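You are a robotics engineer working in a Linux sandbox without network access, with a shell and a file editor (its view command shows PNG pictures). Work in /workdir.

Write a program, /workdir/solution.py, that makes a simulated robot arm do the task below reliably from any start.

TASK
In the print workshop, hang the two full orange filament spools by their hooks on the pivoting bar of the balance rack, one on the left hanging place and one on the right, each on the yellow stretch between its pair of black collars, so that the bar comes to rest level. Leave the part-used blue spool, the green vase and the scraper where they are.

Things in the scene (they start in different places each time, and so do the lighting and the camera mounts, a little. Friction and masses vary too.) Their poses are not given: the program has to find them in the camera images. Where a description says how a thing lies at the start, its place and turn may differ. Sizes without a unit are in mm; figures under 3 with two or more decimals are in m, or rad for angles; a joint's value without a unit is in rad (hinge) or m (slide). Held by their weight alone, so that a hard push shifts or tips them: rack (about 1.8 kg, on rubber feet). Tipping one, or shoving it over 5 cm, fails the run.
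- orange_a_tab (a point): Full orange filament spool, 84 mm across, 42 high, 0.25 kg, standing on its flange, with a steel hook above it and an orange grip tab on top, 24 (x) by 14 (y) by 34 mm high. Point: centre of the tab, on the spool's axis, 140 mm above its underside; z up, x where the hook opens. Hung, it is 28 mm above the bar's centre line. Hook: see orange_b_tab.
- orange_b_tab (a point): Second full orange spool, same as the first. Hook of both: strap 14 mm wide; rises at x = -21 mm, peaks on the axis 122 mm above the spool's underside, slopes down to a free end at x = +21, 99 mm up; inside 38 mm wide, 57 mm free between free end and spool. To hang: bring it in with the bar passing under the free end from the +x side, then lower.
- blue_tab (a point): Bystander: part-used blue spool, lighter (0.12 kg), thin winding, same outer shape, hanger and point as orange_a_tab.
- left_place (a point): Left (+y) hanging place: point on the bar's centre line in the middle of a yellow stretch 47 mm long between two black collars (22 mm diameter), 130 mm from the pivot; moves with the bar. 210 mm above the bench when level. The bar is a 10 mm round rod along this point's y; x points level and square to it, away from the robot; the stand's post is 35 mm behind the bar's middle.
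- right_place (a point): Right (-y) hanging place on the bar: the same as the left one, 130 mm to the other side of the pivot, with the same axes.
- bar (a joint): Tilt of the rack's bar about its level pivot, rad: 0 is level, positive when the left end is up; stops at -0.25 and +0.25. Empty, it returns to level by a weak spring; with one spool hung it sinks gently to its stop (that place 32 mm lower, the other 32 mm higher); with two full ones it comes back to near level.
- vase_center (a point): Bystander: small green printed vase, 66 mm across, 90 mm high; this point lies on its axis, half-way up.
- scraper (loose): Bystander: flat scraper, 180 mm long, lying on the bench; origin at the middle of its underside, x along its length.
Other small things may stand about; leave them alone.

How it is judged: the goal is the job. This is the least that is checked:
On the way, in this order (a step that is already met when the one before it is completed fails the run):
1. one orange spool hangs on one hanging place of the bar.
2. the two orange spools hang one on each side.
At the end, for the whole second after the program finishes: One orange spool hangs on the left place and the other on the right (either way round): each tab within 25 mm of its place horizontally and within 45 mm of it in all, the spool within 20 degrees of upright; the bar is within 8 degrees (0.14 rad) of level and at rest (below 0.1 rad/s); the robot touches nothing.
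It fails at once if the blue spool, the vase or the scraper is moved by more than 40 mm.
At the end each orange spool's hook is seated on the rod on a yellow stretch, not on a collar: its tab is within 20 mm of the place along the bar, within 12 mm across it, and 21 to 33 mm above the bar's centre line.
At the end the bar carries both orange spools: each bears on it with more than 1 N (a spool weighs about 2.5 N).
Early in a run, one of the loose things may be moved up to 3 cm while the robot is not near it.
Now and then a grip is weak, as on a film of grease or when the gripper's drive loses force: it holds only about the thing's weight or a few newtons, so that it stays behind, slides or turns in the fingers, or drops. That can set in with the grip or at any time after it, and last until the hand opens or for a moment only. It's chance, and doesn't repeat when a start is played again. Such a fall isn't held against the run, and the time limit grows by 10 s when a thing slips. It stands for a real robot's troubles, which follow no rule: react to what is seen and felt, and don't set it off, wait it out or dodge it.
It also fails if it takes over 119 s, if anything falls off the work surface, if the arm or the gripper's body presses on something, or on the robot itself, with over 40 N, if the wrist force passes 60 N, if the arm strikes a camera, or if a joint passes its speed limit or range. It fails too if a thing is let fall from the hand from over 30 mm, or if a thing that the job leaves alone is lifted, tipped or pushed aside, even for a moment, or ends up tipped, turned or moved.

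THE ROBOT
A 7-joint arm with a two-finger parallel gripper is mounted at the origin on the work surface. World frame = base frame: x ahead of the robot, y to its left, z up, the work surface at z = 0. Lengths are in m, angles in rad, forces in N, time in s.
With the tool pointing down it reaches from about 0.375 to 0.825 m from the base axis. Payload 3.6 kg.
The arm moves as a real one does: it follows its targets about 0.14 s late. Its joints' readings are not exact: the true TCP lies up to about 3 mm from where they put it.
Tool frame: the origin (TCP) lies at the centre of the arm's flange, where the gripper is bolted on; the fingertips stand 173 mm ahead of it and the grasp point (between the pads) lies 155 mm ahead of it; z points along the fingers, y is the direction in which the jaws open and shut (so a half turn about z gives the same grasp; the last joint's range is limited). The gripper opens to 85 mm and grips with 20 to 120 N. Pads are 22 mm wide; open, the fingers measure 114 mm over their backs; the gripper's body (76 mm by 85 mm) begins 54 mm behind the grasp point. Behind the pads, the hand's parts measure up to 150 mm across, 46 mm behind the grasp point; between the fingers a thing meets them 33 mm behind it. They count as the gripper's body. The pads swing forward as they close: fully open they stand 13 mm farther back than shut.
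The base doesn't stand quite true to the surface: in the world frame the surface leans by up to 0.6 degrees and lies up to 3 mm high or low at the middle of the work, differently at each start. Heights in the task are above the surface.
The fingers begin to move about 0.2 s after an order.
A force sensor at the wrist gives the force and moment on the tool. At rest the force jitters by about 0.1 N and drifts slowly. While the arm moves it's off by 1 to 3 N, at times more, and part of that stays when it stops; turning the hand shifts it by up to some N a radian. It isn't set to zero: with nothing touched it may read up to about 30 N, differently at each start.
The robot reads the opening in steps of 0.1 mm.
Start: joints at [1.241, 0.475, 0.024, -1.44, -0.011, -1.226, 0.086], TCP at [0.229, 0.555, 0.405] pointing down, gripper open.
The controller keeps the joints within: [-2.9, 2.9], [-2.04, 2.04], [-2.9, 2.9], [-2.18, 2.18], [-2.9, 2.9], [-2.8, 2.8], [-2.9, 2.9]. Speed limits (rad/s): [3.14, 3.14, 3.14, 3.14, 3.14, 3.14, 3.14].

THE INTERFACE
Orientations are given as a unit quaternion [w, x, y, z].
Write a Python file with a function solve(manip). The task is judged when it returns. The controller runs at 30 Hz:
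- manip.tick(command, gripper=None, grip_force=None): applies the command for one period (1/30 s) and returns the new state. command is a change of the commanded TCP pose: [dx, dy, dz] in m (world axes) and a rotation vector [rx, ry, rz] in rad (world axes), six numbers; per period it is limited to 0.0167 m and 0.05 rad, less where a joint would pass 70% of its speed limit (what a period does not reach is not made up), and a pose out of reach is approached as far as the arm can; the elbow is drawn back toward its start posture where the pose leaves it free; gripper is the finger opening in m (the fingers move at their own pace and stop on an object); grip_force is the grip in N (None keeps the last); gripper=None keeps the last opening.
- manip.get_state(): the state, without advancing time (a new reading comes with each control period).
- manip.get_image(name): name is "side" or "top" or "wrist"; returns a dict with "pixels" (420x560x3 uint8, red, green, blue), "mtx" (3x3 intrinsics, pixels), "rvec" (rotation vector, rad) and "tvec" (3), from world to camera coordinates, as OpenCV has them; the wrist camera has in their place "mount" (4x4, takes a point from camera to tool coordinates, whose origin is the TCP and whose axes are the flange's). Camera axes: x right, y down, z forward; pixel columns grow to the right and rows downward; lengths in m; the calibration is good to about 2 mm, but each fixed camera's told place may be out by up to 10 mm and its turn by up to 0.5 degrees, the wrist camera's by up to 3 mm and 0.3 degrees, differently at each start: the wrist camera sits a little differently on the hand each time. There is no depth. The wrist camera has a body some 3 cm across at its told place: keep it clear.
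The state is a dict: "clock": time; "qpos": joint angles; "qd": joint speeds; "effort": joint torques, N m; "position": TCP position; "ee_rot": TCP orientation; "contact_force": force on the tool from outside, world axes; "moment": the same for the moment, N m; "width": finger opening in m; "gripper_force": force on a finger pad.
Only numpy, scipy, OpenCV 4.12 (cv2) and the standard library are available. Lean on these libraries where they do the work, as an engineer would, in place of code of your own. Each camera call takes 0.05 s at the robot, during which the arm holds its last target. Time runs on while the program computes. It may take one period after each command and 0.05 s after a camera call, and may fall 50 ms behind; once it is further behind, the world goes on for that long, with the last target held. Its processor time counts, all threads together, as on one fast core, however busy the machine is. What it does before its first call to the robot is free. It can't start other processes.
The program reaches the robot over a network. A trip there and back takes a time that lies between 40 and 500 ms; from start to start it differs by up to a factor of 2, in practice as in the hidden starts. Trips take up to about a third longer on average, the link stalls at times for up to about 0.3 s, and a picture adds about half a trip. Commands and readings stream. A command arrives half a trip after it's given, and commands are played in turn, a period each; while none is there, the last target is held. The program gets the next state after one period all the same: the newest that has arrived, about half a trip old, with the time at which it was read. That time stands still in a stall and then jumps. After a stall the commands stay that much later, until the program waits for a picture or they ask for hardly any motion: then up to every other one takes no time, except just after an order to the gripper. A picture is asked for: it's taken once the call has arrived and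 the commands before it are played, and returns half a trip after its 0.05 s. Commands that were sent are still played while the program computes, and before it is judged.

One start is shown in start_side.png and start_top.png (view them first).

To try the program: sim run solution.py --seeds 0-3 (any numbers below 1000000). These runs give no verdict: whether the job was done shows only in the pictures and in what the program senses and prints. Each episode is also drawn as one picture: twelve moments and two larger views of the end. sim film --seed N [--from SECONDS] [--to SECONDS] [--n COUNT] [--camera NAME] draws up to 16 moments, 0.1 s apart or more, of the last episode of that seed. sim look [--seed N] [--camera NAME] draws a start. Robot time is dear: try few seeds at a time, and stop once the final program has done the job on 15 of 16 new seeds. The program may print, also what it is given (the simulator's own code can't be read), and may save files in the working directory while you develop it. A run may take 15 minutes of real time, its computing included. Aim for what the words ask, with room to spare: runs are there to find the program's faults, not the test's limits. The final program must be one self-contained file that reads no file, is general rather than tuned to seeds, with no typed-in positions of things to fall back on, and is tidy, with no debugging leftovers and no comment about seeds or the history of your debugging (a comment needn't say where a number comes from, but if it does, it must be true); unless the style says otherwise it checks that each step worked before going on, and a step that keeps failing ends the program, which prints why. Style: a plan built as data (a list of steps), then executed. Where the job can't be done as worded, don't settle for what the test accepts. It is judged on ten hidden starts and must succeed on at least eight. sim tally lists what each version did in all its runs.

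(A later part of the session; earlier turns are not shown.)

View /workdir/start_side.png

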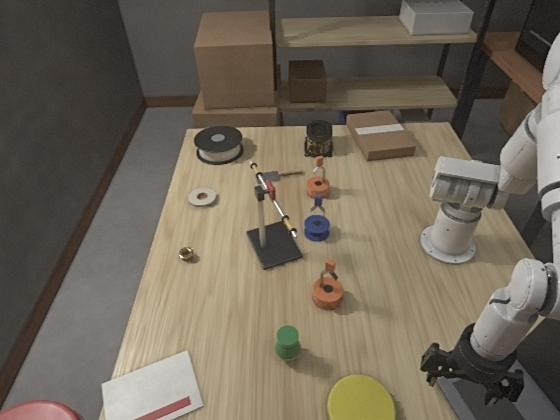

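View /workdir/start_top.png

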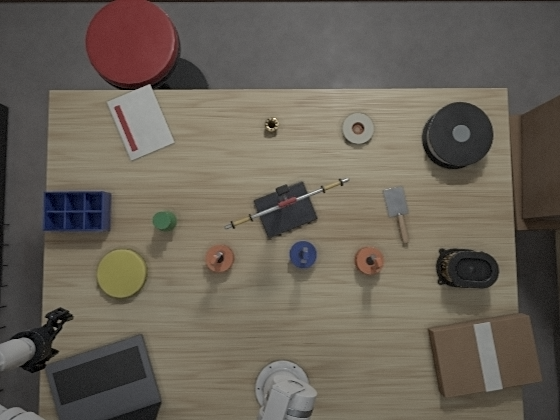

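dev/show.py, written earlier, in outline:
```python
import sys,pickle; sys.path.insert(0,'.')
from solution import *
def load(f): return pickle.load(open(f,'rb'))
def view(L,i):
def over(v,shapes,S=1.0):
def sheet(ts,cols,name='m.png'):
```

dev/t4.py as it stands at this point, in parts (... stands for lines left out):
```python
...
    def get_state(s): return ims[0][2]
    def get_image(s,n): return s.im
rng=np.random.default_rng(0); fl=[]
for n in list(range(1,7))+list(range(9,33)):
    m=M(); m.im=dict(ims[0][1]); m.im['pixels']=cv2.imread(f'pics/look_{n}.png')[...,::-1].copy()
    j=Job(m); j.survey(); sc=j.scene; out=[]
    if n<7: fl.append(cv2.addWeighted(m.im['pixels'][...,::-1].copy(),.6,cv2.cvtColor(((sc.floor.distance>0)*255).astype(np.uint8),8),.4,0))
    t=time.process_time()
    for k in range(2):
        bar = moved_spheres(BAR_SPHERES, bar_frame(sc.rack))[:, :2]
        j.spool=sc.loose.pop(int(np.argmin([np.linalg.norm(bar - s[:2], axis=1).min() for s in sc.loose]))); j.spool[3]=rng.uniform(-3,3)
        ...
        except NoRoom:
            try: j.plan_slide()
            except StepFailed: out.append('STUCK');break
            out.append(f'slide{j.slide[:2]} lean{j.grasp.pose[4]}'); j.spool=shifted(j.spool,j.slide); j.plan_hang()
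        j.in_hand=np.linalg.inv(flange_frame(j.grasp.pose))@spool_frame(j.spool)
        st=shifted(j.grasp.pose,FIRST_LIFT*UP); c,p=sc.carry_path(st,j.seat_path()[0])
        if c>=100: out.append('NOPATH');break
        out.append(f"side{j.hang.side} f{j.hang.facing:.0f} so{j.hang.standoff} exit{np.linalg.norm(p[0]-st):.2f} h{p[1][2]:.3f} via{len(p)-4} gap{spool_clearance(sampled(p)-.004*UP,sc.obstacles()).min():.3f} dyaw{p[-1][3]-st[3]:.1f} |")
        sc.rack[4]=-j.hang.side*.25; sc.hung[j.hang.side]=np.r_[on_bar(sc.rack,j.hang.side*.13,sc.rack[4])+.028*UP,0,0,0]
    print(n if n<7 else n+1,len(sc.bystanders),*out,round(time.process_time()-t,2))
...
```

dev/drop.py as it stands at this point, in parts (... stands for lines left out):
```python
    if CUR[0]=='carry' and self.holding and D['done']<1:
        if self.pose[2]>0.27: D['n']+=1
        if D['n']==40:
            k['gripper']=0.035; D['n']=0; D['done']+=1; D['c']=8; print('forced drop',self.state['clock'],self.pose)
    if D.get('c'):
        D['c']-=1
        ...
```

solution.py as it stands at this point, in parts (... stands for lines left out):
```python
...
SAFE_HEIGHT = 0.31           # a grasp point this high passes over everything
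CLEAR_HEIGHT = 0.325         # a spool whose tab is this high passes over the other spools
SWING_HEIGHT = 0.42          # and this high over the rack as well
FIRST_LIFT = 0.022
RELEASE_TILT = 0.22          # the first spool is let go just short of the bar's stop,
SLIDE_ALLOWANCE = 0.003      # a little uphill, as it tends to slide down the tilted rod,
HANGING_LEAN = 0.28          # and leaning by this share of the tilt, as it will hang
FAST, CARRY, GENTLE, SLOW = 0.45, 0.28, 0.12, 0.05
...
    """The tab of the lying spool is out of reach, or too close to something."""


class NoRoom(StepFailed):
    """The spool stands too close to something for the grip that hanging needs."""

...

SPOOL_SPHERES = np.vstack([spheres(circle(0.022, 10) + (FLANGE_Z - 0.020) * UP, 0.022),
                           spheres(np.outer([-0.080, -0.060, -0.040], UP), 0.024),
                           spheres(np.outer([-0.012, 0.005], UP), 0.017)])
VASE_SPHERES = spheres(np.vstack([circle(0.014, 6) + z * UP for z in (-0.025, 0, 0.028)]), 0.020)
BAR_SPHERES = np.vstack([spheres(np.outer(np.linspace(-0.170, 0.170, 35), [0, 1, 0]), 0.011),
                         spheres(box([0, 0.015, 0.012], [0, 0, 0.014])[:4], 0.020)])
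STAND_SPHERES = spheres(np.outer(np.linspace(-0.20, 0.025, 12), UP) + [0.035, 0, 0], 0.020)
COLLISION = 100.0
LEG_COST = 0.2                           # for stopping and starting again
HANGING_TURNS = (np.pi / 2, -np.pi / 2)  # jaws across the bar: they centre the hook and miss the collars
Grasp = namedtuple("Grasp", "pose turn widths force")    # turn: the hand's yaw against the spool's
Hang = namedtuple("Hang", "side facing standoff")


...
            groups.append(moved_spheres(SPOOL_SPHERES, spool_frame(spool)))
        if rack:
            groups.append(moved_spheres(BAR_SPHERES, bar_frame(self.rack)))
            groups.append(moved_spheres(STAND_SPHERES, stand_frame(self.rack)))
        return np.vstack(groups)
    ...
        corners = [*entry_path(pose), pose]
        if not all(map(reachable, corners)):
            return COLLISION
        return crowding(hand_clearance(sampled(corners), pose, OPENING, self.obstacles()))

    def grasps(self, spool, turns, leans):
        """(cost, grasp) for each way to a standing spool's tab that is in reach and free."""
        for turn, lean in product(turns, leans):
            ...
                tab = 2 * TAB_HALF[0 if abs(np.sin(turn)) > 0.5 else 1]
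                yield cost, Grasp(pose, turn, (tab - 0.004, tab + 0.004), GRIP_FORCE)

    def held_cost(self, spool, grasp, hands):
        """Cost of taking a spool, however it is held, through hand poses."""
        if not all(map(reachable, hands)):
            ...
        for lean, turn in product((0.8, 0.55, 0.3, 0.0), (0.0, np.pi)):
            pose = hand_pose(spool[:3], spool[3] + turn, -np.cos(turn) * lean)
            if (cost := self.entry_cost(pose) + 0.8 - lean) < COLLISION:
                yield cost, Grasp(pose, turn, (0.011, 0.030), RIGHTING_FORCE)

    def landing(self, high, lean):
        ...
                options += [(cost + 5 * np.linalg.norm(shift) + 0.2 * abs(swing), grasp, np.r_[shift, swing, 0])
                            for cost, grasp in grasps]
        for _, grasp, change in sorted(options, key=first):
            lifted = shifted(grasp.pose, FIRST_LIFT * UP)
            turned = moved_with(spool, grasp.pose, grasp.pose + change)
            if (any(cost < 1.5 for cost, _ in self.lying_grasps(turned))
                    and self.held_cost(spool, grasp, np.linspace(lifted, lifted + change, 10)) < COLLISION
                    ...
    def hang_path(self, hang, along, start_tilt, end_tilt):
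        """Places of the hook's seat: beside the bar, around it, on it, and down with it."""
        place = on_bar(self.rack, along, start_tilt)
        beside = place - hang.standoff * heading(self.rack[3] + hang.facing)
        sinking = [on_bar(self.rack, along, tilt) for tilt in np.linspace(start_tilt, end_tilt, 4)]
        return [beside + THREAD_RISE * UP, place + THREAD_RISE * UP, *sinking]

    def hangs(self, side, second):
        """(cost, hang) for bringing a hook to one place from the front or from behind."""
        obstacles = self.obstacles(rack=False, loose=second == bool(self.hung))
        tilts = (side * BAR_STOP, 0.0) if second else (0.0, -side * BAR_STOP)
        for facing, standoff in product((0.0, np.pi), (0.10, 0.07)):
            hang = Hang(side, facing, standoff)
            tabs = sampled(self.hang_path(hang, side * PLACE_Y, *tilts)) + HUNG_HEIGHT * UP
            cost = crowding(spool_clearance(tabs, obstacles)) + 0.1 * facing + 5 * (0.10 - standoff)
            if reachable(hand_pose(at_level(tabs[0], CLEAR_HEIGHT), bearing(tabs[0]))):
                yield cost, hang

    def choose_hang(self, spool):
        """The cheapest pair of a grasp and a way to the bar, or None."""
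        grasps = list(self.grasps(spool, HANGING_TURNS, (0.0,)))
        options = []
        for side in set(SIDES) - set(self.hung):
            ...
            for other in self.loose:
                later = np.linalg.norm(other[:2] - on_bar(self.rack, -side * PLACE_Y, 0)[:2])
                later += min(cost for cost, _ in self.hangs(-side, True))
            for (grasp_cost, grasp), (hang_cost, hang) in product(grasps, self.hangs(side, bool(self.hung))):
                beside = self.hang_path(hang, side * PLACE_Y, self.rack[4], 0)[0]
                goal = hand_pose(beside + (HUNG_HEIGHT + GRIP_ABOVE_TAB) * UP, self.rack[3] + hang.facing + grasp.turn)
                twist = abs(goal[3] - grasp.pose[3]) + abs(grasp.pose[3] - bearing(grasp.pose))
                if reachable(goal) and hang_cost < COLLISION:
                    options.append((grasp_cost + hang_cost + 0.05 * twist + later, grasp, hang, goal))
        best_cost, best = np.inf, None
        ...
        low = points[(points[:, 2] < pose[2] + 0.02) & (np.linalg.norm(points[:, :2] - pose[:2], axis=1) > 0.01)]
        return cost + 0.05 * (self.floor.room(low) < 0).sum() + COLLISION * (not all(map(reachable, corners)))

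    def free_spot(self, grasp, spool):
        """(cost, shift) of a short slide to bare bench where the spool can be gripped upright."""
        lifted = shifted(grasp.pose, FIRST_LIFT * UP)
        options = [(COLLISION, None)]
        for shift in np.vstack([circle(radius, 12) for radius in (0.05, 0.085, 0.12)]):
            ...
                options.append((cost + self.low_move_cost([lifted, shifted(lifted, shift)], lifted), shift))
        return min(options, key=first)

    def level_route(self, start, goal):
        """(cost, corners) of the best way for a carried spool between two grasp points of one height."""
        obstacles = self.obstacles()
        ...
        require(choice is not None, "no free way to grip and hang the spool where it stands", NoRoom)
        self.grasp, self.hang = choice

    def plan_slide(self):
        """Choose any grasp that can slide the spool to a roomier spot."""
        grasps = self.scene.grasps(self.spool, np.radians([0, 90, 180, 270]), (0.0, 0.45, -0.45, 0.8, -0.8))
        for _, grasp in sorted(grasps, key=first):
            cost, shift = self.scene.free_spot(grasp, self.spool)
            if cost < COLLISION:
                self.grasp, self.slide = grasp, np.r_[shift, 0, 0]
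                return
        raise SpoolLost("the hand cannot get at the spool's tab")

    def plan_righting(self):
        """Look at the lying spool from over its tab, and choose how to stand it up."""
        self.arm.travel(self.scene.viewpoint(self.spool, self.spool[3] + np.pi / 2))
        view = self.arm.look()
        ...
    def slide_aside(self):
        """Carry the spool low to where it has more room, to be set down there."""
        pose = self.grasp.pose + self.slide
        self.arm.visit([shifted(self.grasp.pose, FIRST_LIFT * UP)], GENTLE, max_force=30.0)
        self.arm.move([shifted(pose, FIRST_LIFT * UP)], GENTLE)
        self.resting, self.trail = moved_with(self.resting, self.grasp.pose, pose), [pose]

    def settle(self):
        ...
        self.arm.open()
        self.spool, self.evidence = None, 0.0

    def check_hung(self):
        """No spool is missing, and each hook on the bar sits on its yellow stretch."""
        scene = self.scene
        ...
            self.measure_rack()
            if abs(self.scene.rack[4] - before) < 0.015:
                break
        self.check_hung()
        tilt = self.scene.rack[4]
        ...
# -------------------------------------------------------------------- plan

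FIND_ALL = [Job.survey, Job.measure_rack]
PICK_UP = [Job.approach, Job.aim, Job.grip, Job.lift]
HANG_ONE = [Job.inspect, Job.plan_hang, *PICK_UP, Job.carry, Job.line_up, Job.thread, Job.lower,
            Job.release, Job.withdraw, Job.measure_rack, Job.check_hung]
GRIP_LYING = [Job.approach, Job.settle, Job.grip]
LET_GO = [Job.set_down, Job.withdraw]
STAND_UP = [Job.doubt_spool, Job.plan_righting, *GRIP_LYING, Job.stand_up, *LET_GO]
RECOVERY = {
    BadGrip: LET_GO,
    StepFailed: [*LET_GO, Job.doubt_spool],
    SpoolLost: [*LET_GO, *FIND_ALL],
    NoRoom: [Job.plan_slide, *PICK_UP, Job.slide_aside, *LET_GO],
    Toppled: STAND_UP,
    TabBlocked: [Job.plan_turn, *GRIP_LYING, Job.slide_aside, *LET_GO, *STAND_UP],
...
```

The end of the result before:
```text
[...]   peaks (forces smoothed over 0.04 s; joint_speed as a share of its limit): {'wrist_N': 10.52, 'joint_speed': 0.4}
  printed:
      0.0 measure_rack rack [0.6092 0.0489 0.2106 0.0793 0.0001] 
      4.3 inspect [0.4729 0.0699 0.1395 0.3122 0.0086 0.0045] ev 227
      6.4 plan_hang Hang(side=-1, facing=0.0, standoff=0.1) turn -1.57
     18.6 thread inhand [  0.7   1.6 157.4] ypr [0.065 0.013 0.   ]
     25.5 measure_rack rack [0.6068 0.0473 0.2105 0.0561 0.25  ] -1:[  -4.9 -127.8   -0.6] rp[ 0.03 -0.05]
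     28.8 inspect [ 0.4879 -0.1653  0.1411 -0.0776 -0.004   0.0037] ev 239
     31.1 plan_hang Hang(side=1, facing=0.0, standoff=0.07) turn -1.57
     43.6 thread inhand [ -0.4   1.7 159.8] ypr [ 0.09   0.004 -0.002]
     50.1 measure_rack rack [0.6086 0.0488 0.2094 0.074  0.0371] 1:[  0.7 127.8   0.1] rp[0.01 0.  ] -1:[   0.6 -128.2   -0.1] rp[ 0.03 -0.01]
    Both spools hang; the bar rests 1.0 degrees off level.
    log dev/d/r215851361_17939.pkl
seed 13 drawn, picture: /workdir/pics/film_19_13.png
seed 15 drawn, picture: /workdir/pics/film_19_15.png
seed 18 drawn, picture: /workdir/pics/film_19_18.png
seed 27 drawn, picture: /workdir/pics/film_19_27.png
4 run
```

```bash
cd /workdir; python3 - <<'E'
t=open('dev/t4.py').read()
t=t.replace("for n in list(range(1,7))+list(range(9,33)):","for n,sw in product(list(range(1,7))+list(range(9,33)),(0,1,2,3)):")
t=t.replace("    t=time.process_time()\n","""    bl=[b for b in sc.bystanders if b[0] is BLUE_SPOOL]; b=min(bl,key=lambda b:b[1][1])
    if sw<2: b[1],sc.loose[sw]=sc.loose[sw],b[1]
    if sw!=2:
        th=[b[1],*sc.loose][rng.integers(3)]; th[:3]+=.025*heading(rng.uniform(0,6.3))
    Ti=np.linalg.inv(stand_frame(sc.rack)); out.append(str([(transform(Ti,p[:3])[:2]*1000).astype(int).tolist() for p in [b[1],*sc.loose]]))
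    t=time.process_time()
""")
t=t.replace("j.spool=shifted(j.spool,j.slide); j.plan_hang()","j.spool=shifted(j.spool,j.slide[:3])\n            try: j.plan_hang()\n            except NoRoom: out.append('STUCK2');break")
open('dev/t6.py','w').write(t)
E
python3 dev/t6.py > t6.txt; grep -c . t6.txt; grep -c slide t6.txt; grep -E "gap0.00|gap-|STUCK|NOP" t6.txt; awk '{print $NF}' t6.txt | sort -n | tail -3
cat > dev/drop.py <<'E'

_t2=Arm.tick; D={'n':0,'done':0}
def _t3(self,*a,**k):
    if 'plan' not in D: D['plan']=[('thread',1,28),('lower',0,8),('line_up',1,2)][int(abs(self.state['contact_force'][0])*1e4)%3 if 0 else WHICH]
    st,nh,at=D['plan']
    if CUR[0]==st and self.holding and not D['done'] and sum(n=='check_hung' for _,n in LOG['steps'])==nh:
        D['n']+=1
        if D['n']==at: k['gripper']=0.028; D['done']=1; D['c']=6; print('forced drop',self.state['clock'],self.pose)
    if D.get('c'):
        D['c']-=1
        if D['c']==0: k['gripper']=0.0
    _t2(self,*a,**k)
Arm.tick=_t3
E
for w in 0 1 2; do python3 dev/mk.py dev/drop.py; echo "WHICH=$w" >> dev/run.py; cp dev/run.py dev/run$w.py; done
for w in 0 1 2; do sim run dev/run$w.py --seeds $((8+w)) | cut -c1-170 | grep -vE " (aim|grip|lift) "; done
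```

```text
120
12
14 3 [[-87, 173], [-192, -125], [-172, 296]] side-1 f0 so0.1 exit0.00 h0.278 via0 gap0.056 dyaw1.4 | side1 f0 so0.07 exit0.00 h0.329 via0 gap0.005 dyaw2.0 | 0.55
22 3 [[-96, -154], [-224, 188], [-273, -99]] side1 f0 so0.1 exit0.00 h0.278 via0 gap0.056 dyaw1.8 | slide[0.05 0.  ] lean0.0 STUCK2 0.42
1.33
1.47
1.75
seed 8: ran (29.88 s, 1.22 s of it while the program computed)
  peaks (forces smoothed over 0.04 s; joint_speed as a share of its limit): {'wrist_N': 4.87, 'joint_speed': 0.19}
  printed:
      0.0 measure_rack rack [ 0.5265  0.1675  0.2101  0.4837 -0.0002] 
      4.0 inspect [0.4354 0.2979 0.1448 1.4519 0.0094 0.    ] ev 299
    6.0 s, plan_slide: the hand cannot get at the spool's tab
      8.0 measure_rack rack [ 0.5264  0.1679  0.2095  0.4853 -0.0002] 
     11.4 inspect [ 0.435   0.2977  0.1449  1.4696  0.0067 -0.0026] ev 285
    13.4 s, plan_slide: the hand cannot get at the spool's tab
     15.5 measure_rack rack [ 0.5264  0.1678  0.2097  0.484  -0.0001] 
     18.9 inspect [ 0.4345  0.2974  0.1438  1.4441  0.0055 -0.0029] ev 298
    20.9 s, plan_slide: the hand cannot get at the spool's tab
     23.0 measure_rack rack [ 0.5264  0.1678  0.2096  0.4832 -0.0002] 
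     26.3 inspect [0.4353 0.2977 0.1444 1.4726 0.0119 0.0008] ev 290
    log dev/d/r215995027_15009.pkl
seed 8 drawn, picture: /workdir/pics/film_20_8.png
1 run
seed 9: ran (59.13 s, 1.68 s of it while the program computed)
  peaks (forces smoothed over 0.04 s; joint_speed as a share of its limit): {'wrist_N': 12.84, 'joint_speed': 0.36}
  printed:
      0.0 measure_rack rack [ 0.6223  0.0251  0.2095 -0.2194  0.0001] 
      4.5 inspect [ 0.4416 -0.0887  0.1397 -1.5128 -0.0065 -0.0068] ev 243
      6.7 plan_hang Hang(side=-1, facing=0.0, standoff=0.1) turn 1.57
     15.9 line_up inhand [  0.4   0.7 157.8] ypr [-0.204 -0.016 -0.005] rack [0.6224 0.0282]
     17.3 thread inhand [  0.2   0.9 158.2] ypr [-0.214 -0.012 -0.005]
    forced drop 20.1917 [ 0.5939 -0.0963  0.2741  1.3509 -0.0004]
    21.0 s, lower: the spool slid out of the fingers
     25.5 measure_rack rack [ 0.6237  0.0244  0.2106 -0.2189  0.25  ] -1:[   1.5 -142.3    3.1] rp[0.07 0.01]
     29.7 inspect [ 0.4643  0.0602  0.1406 -2.8703  0.0019 -0.0151] ev 213
     31.6 plan_hang Hang(side=1, facing=0.0, standoff=0.1) turn 1.57
     44.1 line_up inhand [  0.4   0.9 157.9] ypr [-0.191 -0.01  -0.004] rack [0.6234 0.0298]
     45.5 thread inhand [ -0.2   1.  158.7] ypr [-0.195 -0.004 -0.002]
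     52.4 measure_rack rack [ 0.6233  0.0265  0.212  -0.2123  0.0121] 1:[  0.6 135.7  -0.1] rp[ 0.01 -0.  ] -1:[   1.  -143.1    0.2] rp[0.02 0.01]
    Both spools hang; the bar rests 1.2 degrees off level.
    log dev/d/r216080945_82072.pkl
seed 9 drawn, picture: /workdir/pics/film_21_9.png
1 run
seed 10: ran (81.68 s, 1.48 s of it while the program computed)
  peaks (forces smoothed over 0.04 s; joint_speed as a share of its limit): {'wrist_N': 5.28, 'joint_speed': 0.42}
  printed:
      0.0 measure_rack rack [ 0.6867 -0.0614  0.2075 -0.0256  0.0001] 
      4.6 inspect [ 0.5278  0.1032  0.1404 -0.596  -0.0015  0.0088] ev 309
      6.7 plan_hang Hang(side=1, facing=0.0, standoff=0.1) turn 1.57
     15.2 line_up inhand [  0.3  -2.2 159. ] ypr [-0.021 -0.016 -0.001] rack [ 0.6877 -0.069 ]
     16.5 thread inhand [ -0.1  -2.3 159.5] ypr [-0.02  -0.012  0.001]
     23.0 measure_rack rack [ 0.6858 -0.0628  0.2071 -0.0241 -0.25  ] 1:[  0.  132.1   0.5] rp[-0.06  0.01]
     25.9 inspect [ 0.3534  0.23    0.1421 -0.4837  0.0013  0.0119] ev 303
     28.7 plan_hang Hang(side=-1, facing=0.0, standoff=0.1) turn 1.57
    forced drop 39.2417 [ 0.585  -0.1945  0.3067  1.5467  0.    ]
    40.0 s, line_up: the spool slid out of the fingers
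     44.5 measure_rack rack [ 0.6865 -0.0614  0.2075 -0.0223 -0.25  ] 1:[  0.4 132.6   0.7] rp[-0.06  0.02]
     48.7 inspect [ 0.644  -0.2067  0.1403 -0.027   0.0055  0.0104] ev 266
     51.1 plan_slide Grasp(pose=array([ 0.644 , -0.2067,  0.1443, -0.027 ,  0.8   ]), turn=np.float64(0.0), widths=(np.float64(0.01), np.float64(0.018000000000000002)), f
    58.5 s, lift: the spool slipped 21 mm as it was lifted
     61.5 plan_slide Grasp(pose=array([ 0.644 , -0.2103,  0.1432, -0.0238,  0.8   ]), turn=np.float64(0.0), widths=(np.float64(0.01), np.float64(0.018000000000000002)), f
    67.5 s, lift: the spool slipped 9 mm as it was lifted
     70.8 plan_slide Grasp(pose=array([ 0.6405, -0.2123,  0.1432, -0.0343,  0.8   ]), turn=np.float64(0.0), widths=(np.float64(0.01), np.float64(0.018000000000000002)), f
    76.8 s, lift: the spool slipped 10 mm as it was lifted
    log dev/d/r216190674_53590.pkl
seed 10 drawn, picture: /workdir/pics/film_22_10.png
1 run
Traceback (most recent call last):
  File "/workdir/dev/t6.py", line 35, in <module>
    cv2.imwrite('m.png',np.vstack([np.hstack(fl[:3]),np.hstack(fl[3:])]))
                        ~~~~~~~~~^^^^^^^^^^^^^^^^^^^^^^^^^^^^^^^^^^^^^^^
ValueError: all the input array dimensions except for the concatenation axis must match exactly, but along dimension 1, the array at index 0 has size 1680 and the array at index 1 has size 11760
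```

```bash
cd /workdir; python3 - <<'E'
import sys,glob; sys.path.insert(0,'dev')
from show import *
L=load('dev/d/r215995027_15009.pkl'); ts=[over(view(L,i),[]) for i in (0,1,2)]
rack=[f for f in L['fits'] if f[1]=='yellow'][0][3]; print(transform(np.linalg.inv(stand_frame(rack)),[.4354,.2979,.14]))
L=load('dev/d/r216190674_53590.pkl')
for i,(n,*_) in list(enumerate(L['views']))[13:]:
    if n in('aim','lift') and len(ts)<9:
        v=view(L,i); f=[f for f in L['fits'] if f[0]==i][-1]; print(i,n,f[2],f[3],f[4]); ts.append(over(v,draw_spool(f[3],v)))
sheet(ts,3)
for n,s,p in L['states'][::5]:
    if 53<s['clock']<58.6: print(n,round(s['clock'],2),s['position'].round(4),(flange_frame(p)[:3,3]).round(4),s['qpos'].round(2),np.round(s['contact_force'],1),s['width'],round(s['gripper_force'],1))
E
```

View /workdir/m.png

```text
[-0.02    0.1579 -0.0701]
14 aim [ 0.644  -0.2067  0.1403 -0.027   0.0055  0.0104] [ 0.644  -0.2103  0.1392 -0.0238 -0.0031  0.0133] 0.9822555780410767
15 lift [ 0.6448 -0.2102  0.1617 -0.0222 -0.0024  0.0121] [ 0.6502 -0.2091  0.1408 -0.0428 -0.0231  0.0791] 0.948828935623169
16 aim [ 0.644  -0.2103  0.1392 -0.0238 -0.0031  0.0133] [ 0.6405 -0.2123  0.1392 -0.0343 -0.0017  0.0139] 0.9810476303100586
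17 lift [ 0.6409 -0.2131  0.1616 -0.0343 -0.0008  0.0128] [ 0.6434 -0.2116  0.1526 -0.0455 -0.0272  0.0326] 0.9682888388633728
18 aim [ 0.6405 -0.2123  0.1392 -0.0343 -0.0017  0.0139] [ 0.6369 -0.2085  0.139  -0.0298 -0.0007  0.0128] 0.9855791926383972
19 lift [ 0.6376 -0.208   0.1613 -0.0282  0.0002  0.0121] [ 0.6399 -0.2063  0.1517 -0.0563 -0.0241  0.0361] 0.9719622731208801
approach 53.12 [ 0.4392 -0.1999  0.4375] [ 0.4396 -0.2011  0.3699] [-0.45  0.09 -0.   -1.91  0.69 -0.48 -0.94] [ 4.9 21.9 13.3] 0.06399 0.0
approach 53.29 [ 0.4394 -0.2001  0.4066] [ 0.4396 -0.2011  0.3486] [-0.47  0.12  0.02 -1.95  0.8  -0.43 -1.07] [ 6.1 21.4 11.9] 0.06399 0.0
approach 53.46 [ 0.4393 -0.2004  0.3756] [ 0.4399 -0.2011  0.3426] [-0.52  0.16  0.05 -1.99  0.92 -0.39 -1.22] [ 5.6 22.  11.6] 0.06399 0.0
approach 53.62 [ 0.4391 -0.2008  0.3536] [ 0.45   -0.2014  0.3329] [-0.55  0.19  0.08 -2.01  1.03 -0.36 -1.34] [ 5.8 21.5 11.1] 0.06399 0.0
approach 53.79 [ 0.4388 -0.2035  0.345 ] [ 0.4687 -0.2019  0.3147] [-0.57  0.21  0.09 -2.02  1.07 -0.35 -1.39] [ 5.6 21.6 12. ] 0.06399 0.0
approach 53.96 [ 0.4464 -0.2037  0.3328] [ 0.485  -0.2024  0.2988] [-0.58  0.24  0.1  -2.02  1.12 -0.33 -1.43] [ 4.9 21.5 12. ] 0.06399 0.0
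aim 54.12 [ 0.4653 -0.2013  0.3156] [ 0.4898 -0.2025  0.2941] [-0.59  0.29  0.14 -2.    1.18 -0.3  -1.5 ] [ 6.4 21.1 12.2] 0.06399 0.0
aim 54.29 [ 0.4825 -0.1988  0.2998] [ 0.4898 -0.2025  0.2941] [-0.6   0.34  0.17 -1.98  1.23 -0.27 -1.56] [ 6.  22.  12.1] 0.06399 0.0
aim 54.46 [ 0.4887 -0.2007  0.2943] [ 0.4898 -0.2025  0.2941] [-0.61  0.35  0.18 -1.97  1.25 -0.26 -1.58] [ 5.2 20.8 11.7] 0.06399 0.0
grip 54.99 [ 0.4888 -0.2047  0.294 ] [ 0.4895 -0.205   0.2932] [-0.61  0.36  0.18 -1.96  1.26 -0.25 -1.59] [ 5.6 21.6 12. ] 0.06399 0.0
grip 55.16 [ 0.4892 -0.2043  0.2941] [ 0.4947 -0.2053  0.2881] [-0.61  0.36  0.18 -1.96  1.26 -0.25 -1.59] [ 5.4 20.8 12. ] 0.06399 0.0
grip 55.33 [ 0.4907 -0.2036  0.293 ] [ 0.5035 -0.2058  0.2796] [-0.61  0.36  0.18 -1.96  1.26 -0.25 -1.59] [ 5.6 21.4 11.6] 0.06399 0.0
grip 55.49 [ 0.4962 -0.2027  0.2881] [ 0.5139 -0.2065  0.2696] [-0.61  0.38  0.2  -1.96  1.28 -0.25 -1.61] [ 5.2 21.8 11.9] 0.06399 0.0
grip 55.66 [ 0.5045 -0.2037  0.2798] [ 0.5236 -0.2071  0.2602] [-0.62  0.4   0.21 -1.94  1.31 -0.24 -1.64] [ 5.1 21.1 11.7] 0.06399 0.0
grip 55.83 [ 0.5145 -0.2047  0.2699] [ 0.5304 -0.2075  0.2536] [-0.63  0.43  0.23 -1.93  1.34 -0.22 -1.69] [ 5.1 21.1 11.2] 0.06399 0.0
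grip 55.99 [ 0.5239 -0.2054  0.2607] [ 0.5328 -0.2077  0.2512] [-0.64  0.46  0.25 -1.91  1.37 -0.21 -1.73] [ 5.7 20.7 11.8] 0.06399 0.0
grip 56.16 [ 0.5306 -0.2059  0.2541] [ 0.5328 -0.2077  0.2512] [-0.64  0.48  0.26 -1.9   1.4  -0.2  -1.76] [ 5.9 21.3 12.3] 0.06399 0.0
grip 56.33 [ 0.5333 -0.2063  0.2516] [ 0.5328 -0.2077  0.2512] [-0.64  0.49  0.26 -1.89  1.41 -0.2  -1.77] [ 5.9 21.5 11.5] 0.06399 0.0
grip 56.49 [ 0.5336 -0.2067  0.2514] [ 0.5328 -0.2077  0.2512] [-0.64  0.49  0.26 -1.89  1.41 -0.2  -1.77] [ 5.5 21.3 11.8] 0.06399 0.0
grip 56.66 [ 0.5337 -0.2065  0.2513] [ 0.5328 -0.2077  0.2512] [-0.64  0.49  0.25 -1.89  1.41 -0.2  -1.77] [ 5.6 21.3 11.8] 0.04212 0.0
grip 56.83 [ 0.5337 -0.2062  0.2513] [ 0.5328 -0.2077  0.2512] [-0.63  0.49  0.25 -1.89  1.42 -0.2  -1.77] [ 5.2 21.  11.6] 0.01701 0.2
grip 56.98 [ 0.5336 -0.2062  0.2511] [ 0.5328 -0.2077  0.2512] [-0.63  0.49  0.24 -1.89  1.42 -0.2  -1.78] [ 5.5 21.  10.8] 0.01323 53.5
lift 57.16 [ 0.5336 -0.2062  0.2511] [ 0.5328 -0.2077  0.2519] [-0.63  0.49  0.23 -1.89  1.42 -0.21 -1.78] [ 4.6 21.1 11.4] 0.01323 53.5
lift 57.33 [ 0.5336 -0.2062  0.2511] [ 0.5328 -0.2077  0.2592] [-0.62  0.49  0.23 -1.89  1.42 -0.21 -1.78] [ 5.2 21.2 10.6] 0.01323 53.5
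lift 57.48 [ 0.5335 -0.2064  0.2513] [ 0.5328 -0.2077  0.2688] [-0.62  0.49  0.22 -1.89  1.42 -0.21 -1.77] [ 5.8 21.4 10.2] 0.01323 53.4
lift 57.66 [ 0.5327 -0.2084  0.2553] [ 0.5328 -0.2077  0.2732] [-0.6   0.49  0.2  -1.88  1.37 -0.22 -1.71] [ 6.  21.1  9.7] 0.01323 53.4
lift 57.83 [ 0.5327 -0.2088  0.2643] [ 0.5328 -0.2077  0.2732] [-0.57  0.47  0.17 -1.87  1.31 -0.23 -1.63] [ 5.4 21.   9.4] 0.01323 53.3
lift 57.99 [ 0.5341 -0.2053  0.2698] [ 0.5328 -0.2077  0.2732] [-0.55  0.46  0.16 -1.87  1.28 -0.24 -1.6 ] [ 5.2 21.3  9.4] 0.01323 53.3
set_down 58.53 [ 0.5334 -0.2083  0.2736] [ 0.5335 -0.2077  0.2733] [-0.56  0.46  0.17 -1.87  1.26 -0.23 -1.58] [ 5.  21.2  9.2] 0.01323 53.3
```

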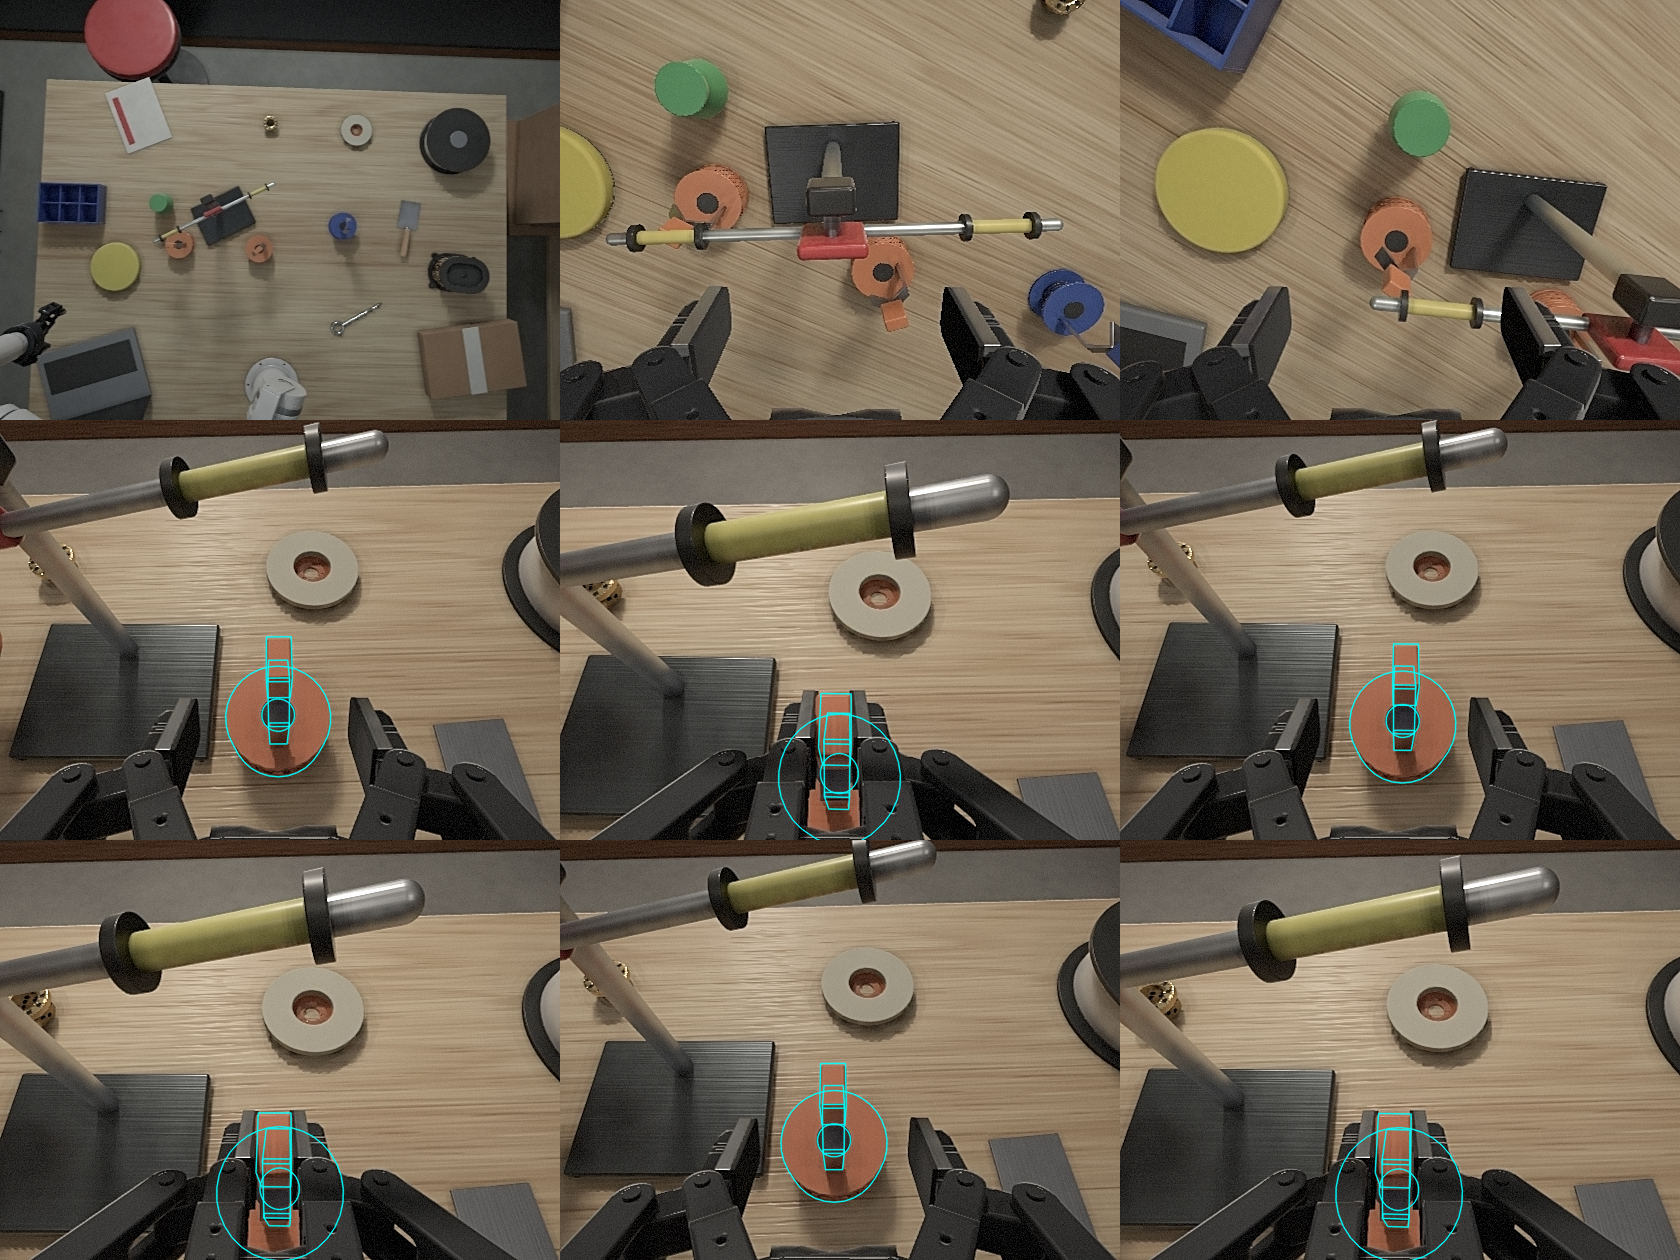

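```bash
cd /workdir; python3 - <<'E'
exec(open('dev/ed.py').read())
rep("FIRST_LIFT = 0.022\n","FIRST_LIFT = 0.022\nSLIDE_LIFT = 0.008           # for moving a spool a short way, perhaps from under the bar\n")
rep("spheres(np.outer([-0.012, 0.005], UP), 0.017)","spheres(np.outer([-0.015, -0.005, 0.003], UP), 0.015)")
between("BAR_SPHERES =","STAND_SPHERES","""BAR_SPHERES = np.vstack([spheres(np.outer(np.linspace(-0.170, 0.170, 35), [0, 1, 0]), 0.007),
                         spheres(np.array([points.mean(0) for points, _ in COLLARS]), 0.012),
                         spheres(box([0, 0.015, 0.012], [0, 0, 0.014])[:4], 0.020)])
""")
rep('''Hang = namedtuple("Hang", "side facing standoff")''','''# facing: the hook's yaw against the rack's; endwise: the hook comes over the bar's end, not from beside it.
Hang = namedtuple("Hang", "side facing standoff endwise")''')
rep('''        return crowding(hand_clearance(sampled(corners), pose, OPENING, self.obstacles()))
''','''        parts = transform(flange_frame(pose), np.vstack([box(half, centre) for half, centre in HAND_BOXES]))
        low_over_things = abs(pose[4]) > 1 and (self.floor.room(parts[parts[:, 2] < 0.13]) < 0.02 - SPOOL_RADIUS).any()
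        return crowding(hand_clearance(sampled(corners), pose, OPENING, self.obstacles())) + 2 * low_over_things
''')
between("    def grasps(self","    def held_cost(",'''    def hanging_grasps(self, spool):
        """(cost, grasp) for each free way straight down to a standing spool's tab, across its width."""
        for turn in HANGING_TURNS:
            pose = hand_pose(spool[:3] + GRIP_ABOVE_TAB * UP, spool[3] + turn)
            if (cost := self.entry_cost(pose)) < COLLISION:
                yield cost, Grasp(pose, turn, (0.020, 0.028), GRIP_FORCE)

    def any_grasps(self, spool):
        """(cost, grasp) for each free way to a standing spool's tab, from any side and at any lean."""
        for turn, lean in product(np.radians(np.arange(0, 360, 22.5)), (0, 0.45, -0.45, 0.8, -0.8, 1.05, -1.05, 1.3, -1.3)):
            pose = hand_pose(spool[:3], spool[3] + turn, lean)
            if (cost := self.entry_cost(pose) + 0.5 * abs(lean) + 0.4 * abs(np.sin(2 * turn))) < COLLISION:
                yield cost, Grasp(pose, turn, ANY_TAB_WIDTH, GRIP_FORCE)

''')
rep("Grasp(pose, turn, (0.011, 0.030), RIGHTING_FORCE)","Grasp(pose, turn, ANY_TAB_WIDTH, RIGHTING_FORCE)")
rep("HANGING_TURNS = (","ANY_TAB_WIDTH = (0.011, 0.030)\nHANGING_TURNS = (")
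rep("list(self.grasps(spool, HANGING_TURNS, (0.0,)))","list(self.hanging_grasps(spool))")
between("    def free_spot(","    def level_route(",'''    def choose_slide(self, spool):
        """(grasp, change of hand pose) that slide a hemmed-in spool to bare bench with room around it; or None."""
        spots = []
        for shift in np.vstack([circle(radius, 12) for radius in (0.05, 0.085, 0.12, 0.16)]):
            if self.floor.room(spool[:3] + shift) > 0.008:
                # The spool may turn in the fingers, so it is to have room whichever way it ends up.
                room = max(min((cost for cost, _ in self.hanging_grasps(shifted(spool, shift) + [0, 0, 0, turn, 0, 0])),
                               default=COLLISION) for turn in (0, np.pi / 2))
                way = sampled([spool, shifted(spool, shift)])[2:]
                spots.append((room + 3 * np.linalg.norm(shift) + 0.3 * (self.floor.room(way) < -0.01).sum(), shift))
        options = [(grasp_cost + spot_cost, grasp, np.r_[shift, 0, 0])
                   for (grasp_cost, grasp), (spot_cost, shift) in product(self.any_grasps(spool), spots)]
        best_cost, best = COLLISION, None
        for cost, grasp, change in sorted(options, key=first)[:150]:
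            if cost < best_cost:
                lifted = shifted(grasp.pose, SLIDE_LIFT * UP)
                cost += self.held_cost(spool, grasp, [grasp.pose, *np.linspace(lifted, lifted + change, 8)])
                if (cost := cost + self.entry_cost(grasp.pose + change)) < best_cost:
                    best_cost, best = cost, (grasp, change)
        return best

''')
between("    def plan_slide(self):","    def plan_righting(",'''    def plan_slide(self):
        choice = self.scene.choose_slide(self.spool)
        require(choice is not None, "the hand cannot get at the spool's tab", Stuck)
        self.grasp, self.slide = choice

    def take_other_spool(self):
        """Leave this spool for later: hanging the other one raises the end of the bar above it."""
        require(self.scene.loose, "the last spool cannot be reached", SpoolLost)
        self.scene.loose.append(self.spool)
        self.spool = self.scene.loose.pop(0)

''')
rep('''class NoRoom(''','''class Stuck(StepFailed):
    """The standing spool's tab cannot be reached from any side."""


class NoRoom(''')
rep("""        self.arm.visit([shifted(self.grasp.pose, FIRST_LIFT * UP)], GENTLE, max_force=30.0)
        self.arm.move([shifted(pose, FIRST_LIFT * UP)], GENTLE)
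""","""        self.arm.move([shifted(self.grasp.pose, SLIDE_LIFT * UP)], GENTLE, max_force=30.0)
        self.arm.move([shifted(pose, SLIDE_LIFT * UP)], GENTLE, max_force=30.0)
""")
rep("""            lifted = shifted(grasp.pose, FIRST_LIFT * UP)
            turned""","""            lifted = shifted(grasp.pose, SLIDE_LIFT * UP)
            turned""")
rep("PICK_UP = [Job.approach, Job.aim, Job.grip, Job.lift]\n","")
between("HANG_ONE =","GRIP_LYING =","""HANG_ONE = [Job.inspect, Job.plan_hang, Job.approach, Job.aim, Job.grip, Job.lift, Job.carry, Job.line_up,
            Job.thread, Job.lower, Job.release, Job.withdraw, Job.measure_rack, Job.check_hung]
""")
s=s.replace("GRIP_LYING","TAKE_HOLD")
rep("NoRoom: [Job.plan_slide, *PICK_UP, Job.slide_aside, *LET_GO],","NoRoom: [Job.doubt_spool, Job.plan_slide, *TAKE_HOLD, Job.slide_aside, *LET_GO],\n    Stuck: [Job.take_other_spool],")
# endwise entry
rep('''        beside = place - hang.standoff * heading(self.rack[3] + hang.facing)
''','''        opening = heading(self.rack[3] + hang.facing)
        if hang.endwise:    # keep the riser a little farther from the collar
            place = place - 0.005 * opening
            beside = on_bar(self.rack, along + hang.side * hang.standoff, start_tilt) - 0.005 * opening
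        else:
            beside = place - hang.standoff * opening
''')
rep("to one place from the front or from behind.","to one place from the front, from behind or over the end.")
rep("""        for facing, standoff in product((0.0, np.pi), (0.10, 0.07)):
            hang = Hang(side, facing, standoff)
""","""        for facing, (standoff, endwise, effort) in product((0.0, np.pi), WAYS_IN):
            hang = Hang(side, facing, standoff, endwise)
""")
rep("+ 0.1 * facing + 5 * (0.10 - standoff)","+ 0.1 * facing + effort")
rep("ANY_TAB_WIDTH = (","WAYS_IN = ((0.10, False, 0.0), (0.07, False, 0.15), (0.115, True, 0.5))    # standoff, endwise, cost\nANY_TAB_WIDTH = (")
rep("""                if reachable(goal) and hang_cost < COLLISION:""","""                camera_sees_bar = not hang.endwise or side * np.sin(hang.facing + grasp.turn) < 0
                if reachable(goal) and camera_sees_bar and hang_cost < COLLISION:""")
rep("for (grasp_cost, grasp), (hang_cost, hang) in product(grasps, self.hangs(side, bool(self.hung))):","for (grasp_cost, grasp), (hang_cost, hang) in product(grasps, self.hangs(side, bool(self.hung))):")
save()
t=open('dev/t6.py').read().replace("cv2.imwrite('m.png'","0 and cv2.imwrite('m.png'").replace("so{j.hang.standoff}","so{j.hang.standoff}"); open('dev/t6.py','w').write(t)
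E
python3 dev/t6.py > t6.txt; grep -c slide t6.txt; grep -c so0.115 t6.txt; grep -E "gap0.0[01]|gap-|STUCK|NOP" t6.txt; awk '{print $NF}' t6.txt | sort -n | tail -3
cat > dev/t7.py <<'E'
import sys,glob,time; sys.path.insert(0,'dev')
from show import *
L=load('dev/d/r215995027_15009.pkl'); top=view(L,0); sc=Scene(); sc.rack=[g for g in L['fits'] if g[1]=='yellow'][0][3]; d=find_discs(top,'orange',.042,.042,2); sc.floor=Floor(top,d)
sc.loose=[standing_at(min(d,key=lambda p:p[1]))]
sc.bystanders=[[BLUE_SPOOL, standing_at(x)] for x in find_discs(top,"blue",.042,.042,2)]+[[VASE, at_level(x,.045)] for x in find_discs(top,"green",.03,.06,2)]
t=time.process_time(); print(sc.choose_slide(np.array([0.4354,0.2979,0.1448,1.4519,0,0])),time.process_time()-t)
class F:
    def room(s,p): return np.full(p.shape[:-1],.1)
sc.floor=F(); sc.bystanders=[]; sc.loose=[]
for rk in ([.527,.168,.21,.48,0],[.55,0,.21,0.,0],[.55,-.1,.21,.4,0],[.67,0,.21,0,0]):
  for tilt in (0,.25):
    sc.rack=np.array(rk); sc.rack[4]=tilt; row=[]
    for x,y in [(-.06,.14),(-.04,.14),(-.02,.16),(0,.14),(0,.17),(0,.2),(.03,.16)]:
        sp=standing_at(transform(stand_frame(sc.rack),[x,y,0])); sp[3]=1.0; r=sc.choose_slide(sp); row.append('-' if r is None else f"{r[0].pose[4]:.2f}")
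    print(rk,tilt,row)
E
python3 dev/t7.py
```

```text
11
4
3 3 [[-97, -149], [-166, 91], [-141, 238]] side1 f0 so0.07 exit0.00 h0.278 via0 gap0.034 dyaw1.8 | side-1 f0 so0.1 exit0.00 h0.329 via0 gap0.009 dyaw-1.8 | 1.33
3 3 [[-97, -149], [-166, 91], [-160, 255]] side1 f0 so0.1 exit0.00 h0.278 via0 gap0.057 dyaw-0.4 | side-1 f0 so0.1 exit0.00 h0.329 via0 gap0.009 dyaw-2.8 | 1.1
13 3 [[-125, 168], [-145, 52], [-136, -197]] side-1 f0 so0.1 exit0.00 h0.278 via0 gap0.057 dyaw1.0 | side1 f0 so0.07 exit0.00 h0.329 via0 gap0.019 dyaw0.5 | 0.84
13 3 [[-125, 168], [-145, 52], [-112, -204]] side-1 f0 so0.1 exit0.00 h0.278 via0 gap0.057 dyaw-0.3 | side1 f0 so0.07 exit0.00 h0.329 via0 gap0.019 dyaw1.5 | 0.63
15 3 [[-119, 161], [-147, -177], [-193, -330]] side-1 f0 so0.1 exit0.00 h0.278 via0 gap0.057 dyaw-2.2 | side1 f0 so0.07 exit0.00 h0.329 via0 gap0.014 dyaw3.0 | 1.49
15 3 [[-119, 161], [-142, -202], [-193, -330]] side-1 f0 so0.1 exit0.00 h0.278 via0 gap0.053 dyaw0.8 | side1 f0 so0.07 exit0.00 h0.329 via0 gap0.014 dyaw-1.7 | 1.25
21 3 [[-116, -130], [-157, -14], [-201, 193]] side1 f0 so0.1 exit0.00 h0.278 via0 gap0.038 dyaw2.1 | side-1 f0 so0.1 exit0.00 h0.329 via0 gap0.009 dyaw-2.7 | 1.2
22 3 [[-96, -154], [-224, 188], [-273, -99]] side1 f0 so0.1 exit0.00 h0.278 via0 gap0.057 dyaw1.8 | side-1 f0 so0.1 exit0.00 h0.329 via0 gap0.009 dyaw-1.2 | 0.68
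24 3 [[-154, 92], [-154, -135], [-71, -300]] side-1 f0 so0.07 exit0.00 h0.278 via0 gap0.028 dyaw0.9 | side1 f0 so0.1 exit0.00 h0.329 via0 gap0.019 dyaw-2.0 | 1.04
31 3 [[-238, -71], [-243, 301], [-226, -175]] side-1 f0 so0.1 exit0.00 h0.278 via0 gap0.019 dyaw-1.1 | side1 f0 so0.1 exit0.00 h0.311 via0 gap0.053 dyaw-0.9 | 0.58
1.7
1.85
2.5
(Grasp(pose=array([ 0.4354,  0.2979,  0.1448,  2.63  , -1.05  ]), turn=np.float64(1.1780972450961724), widths=(0.011, 0.03), force=50.0), array([-0.12,  0.  ,  0.  ,  0.  ,  0.  ])) 0.22694676299999994
[0.527, 0.168, 0.21, 0.48, 0] 0 ['-1.05', '-1.30', '-1.30', '-1.30', '-1.30', '0.80', '1.30']
[0.527, 0.168, 0.21, 0.48, 0] 0.25 ['-0.80', '-0.80', '-0.80', '-1.05', '-0.80', '-0.80', '-1.05']
[0.55, 0, 0.21, 0.0, 0] 0 ['-1.05', '-1.30', '-1.30', '-1.30', '-1.30', '-1.05', '1.30']
[0.55, 0, 0.21, 0.0, 0] 0.25 ['-0.45', '-0.45', '-0.80', '-1.05', '-0.80', '-0.80', '-1.30']
[0.55, -0.1, 0.21, 0.4, 0] 0 ['-1.30', '-1.30', '-1.30', '-1.30', '-1.30', '-1.05', '-1.05']
[0.55, -0.1, 0.21, 0.4, 0] 0.25 ['-1.30', '-1.30', '-1.05', '-1.05', '-0.80', '-0.80', '-0.80']
[0.67, 0, 0.21, 0, 0] 0 ['-0.80', '-1.05', '1.05', '-1.30', '-1.30', '-1.05', '1.30']
[0.67, 0, 0.21, 0, 0] 0.25 ['-0.45', '-0.80', '-0.80', '-1.05', '-0.80', '-0.80', '-1.05']
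```

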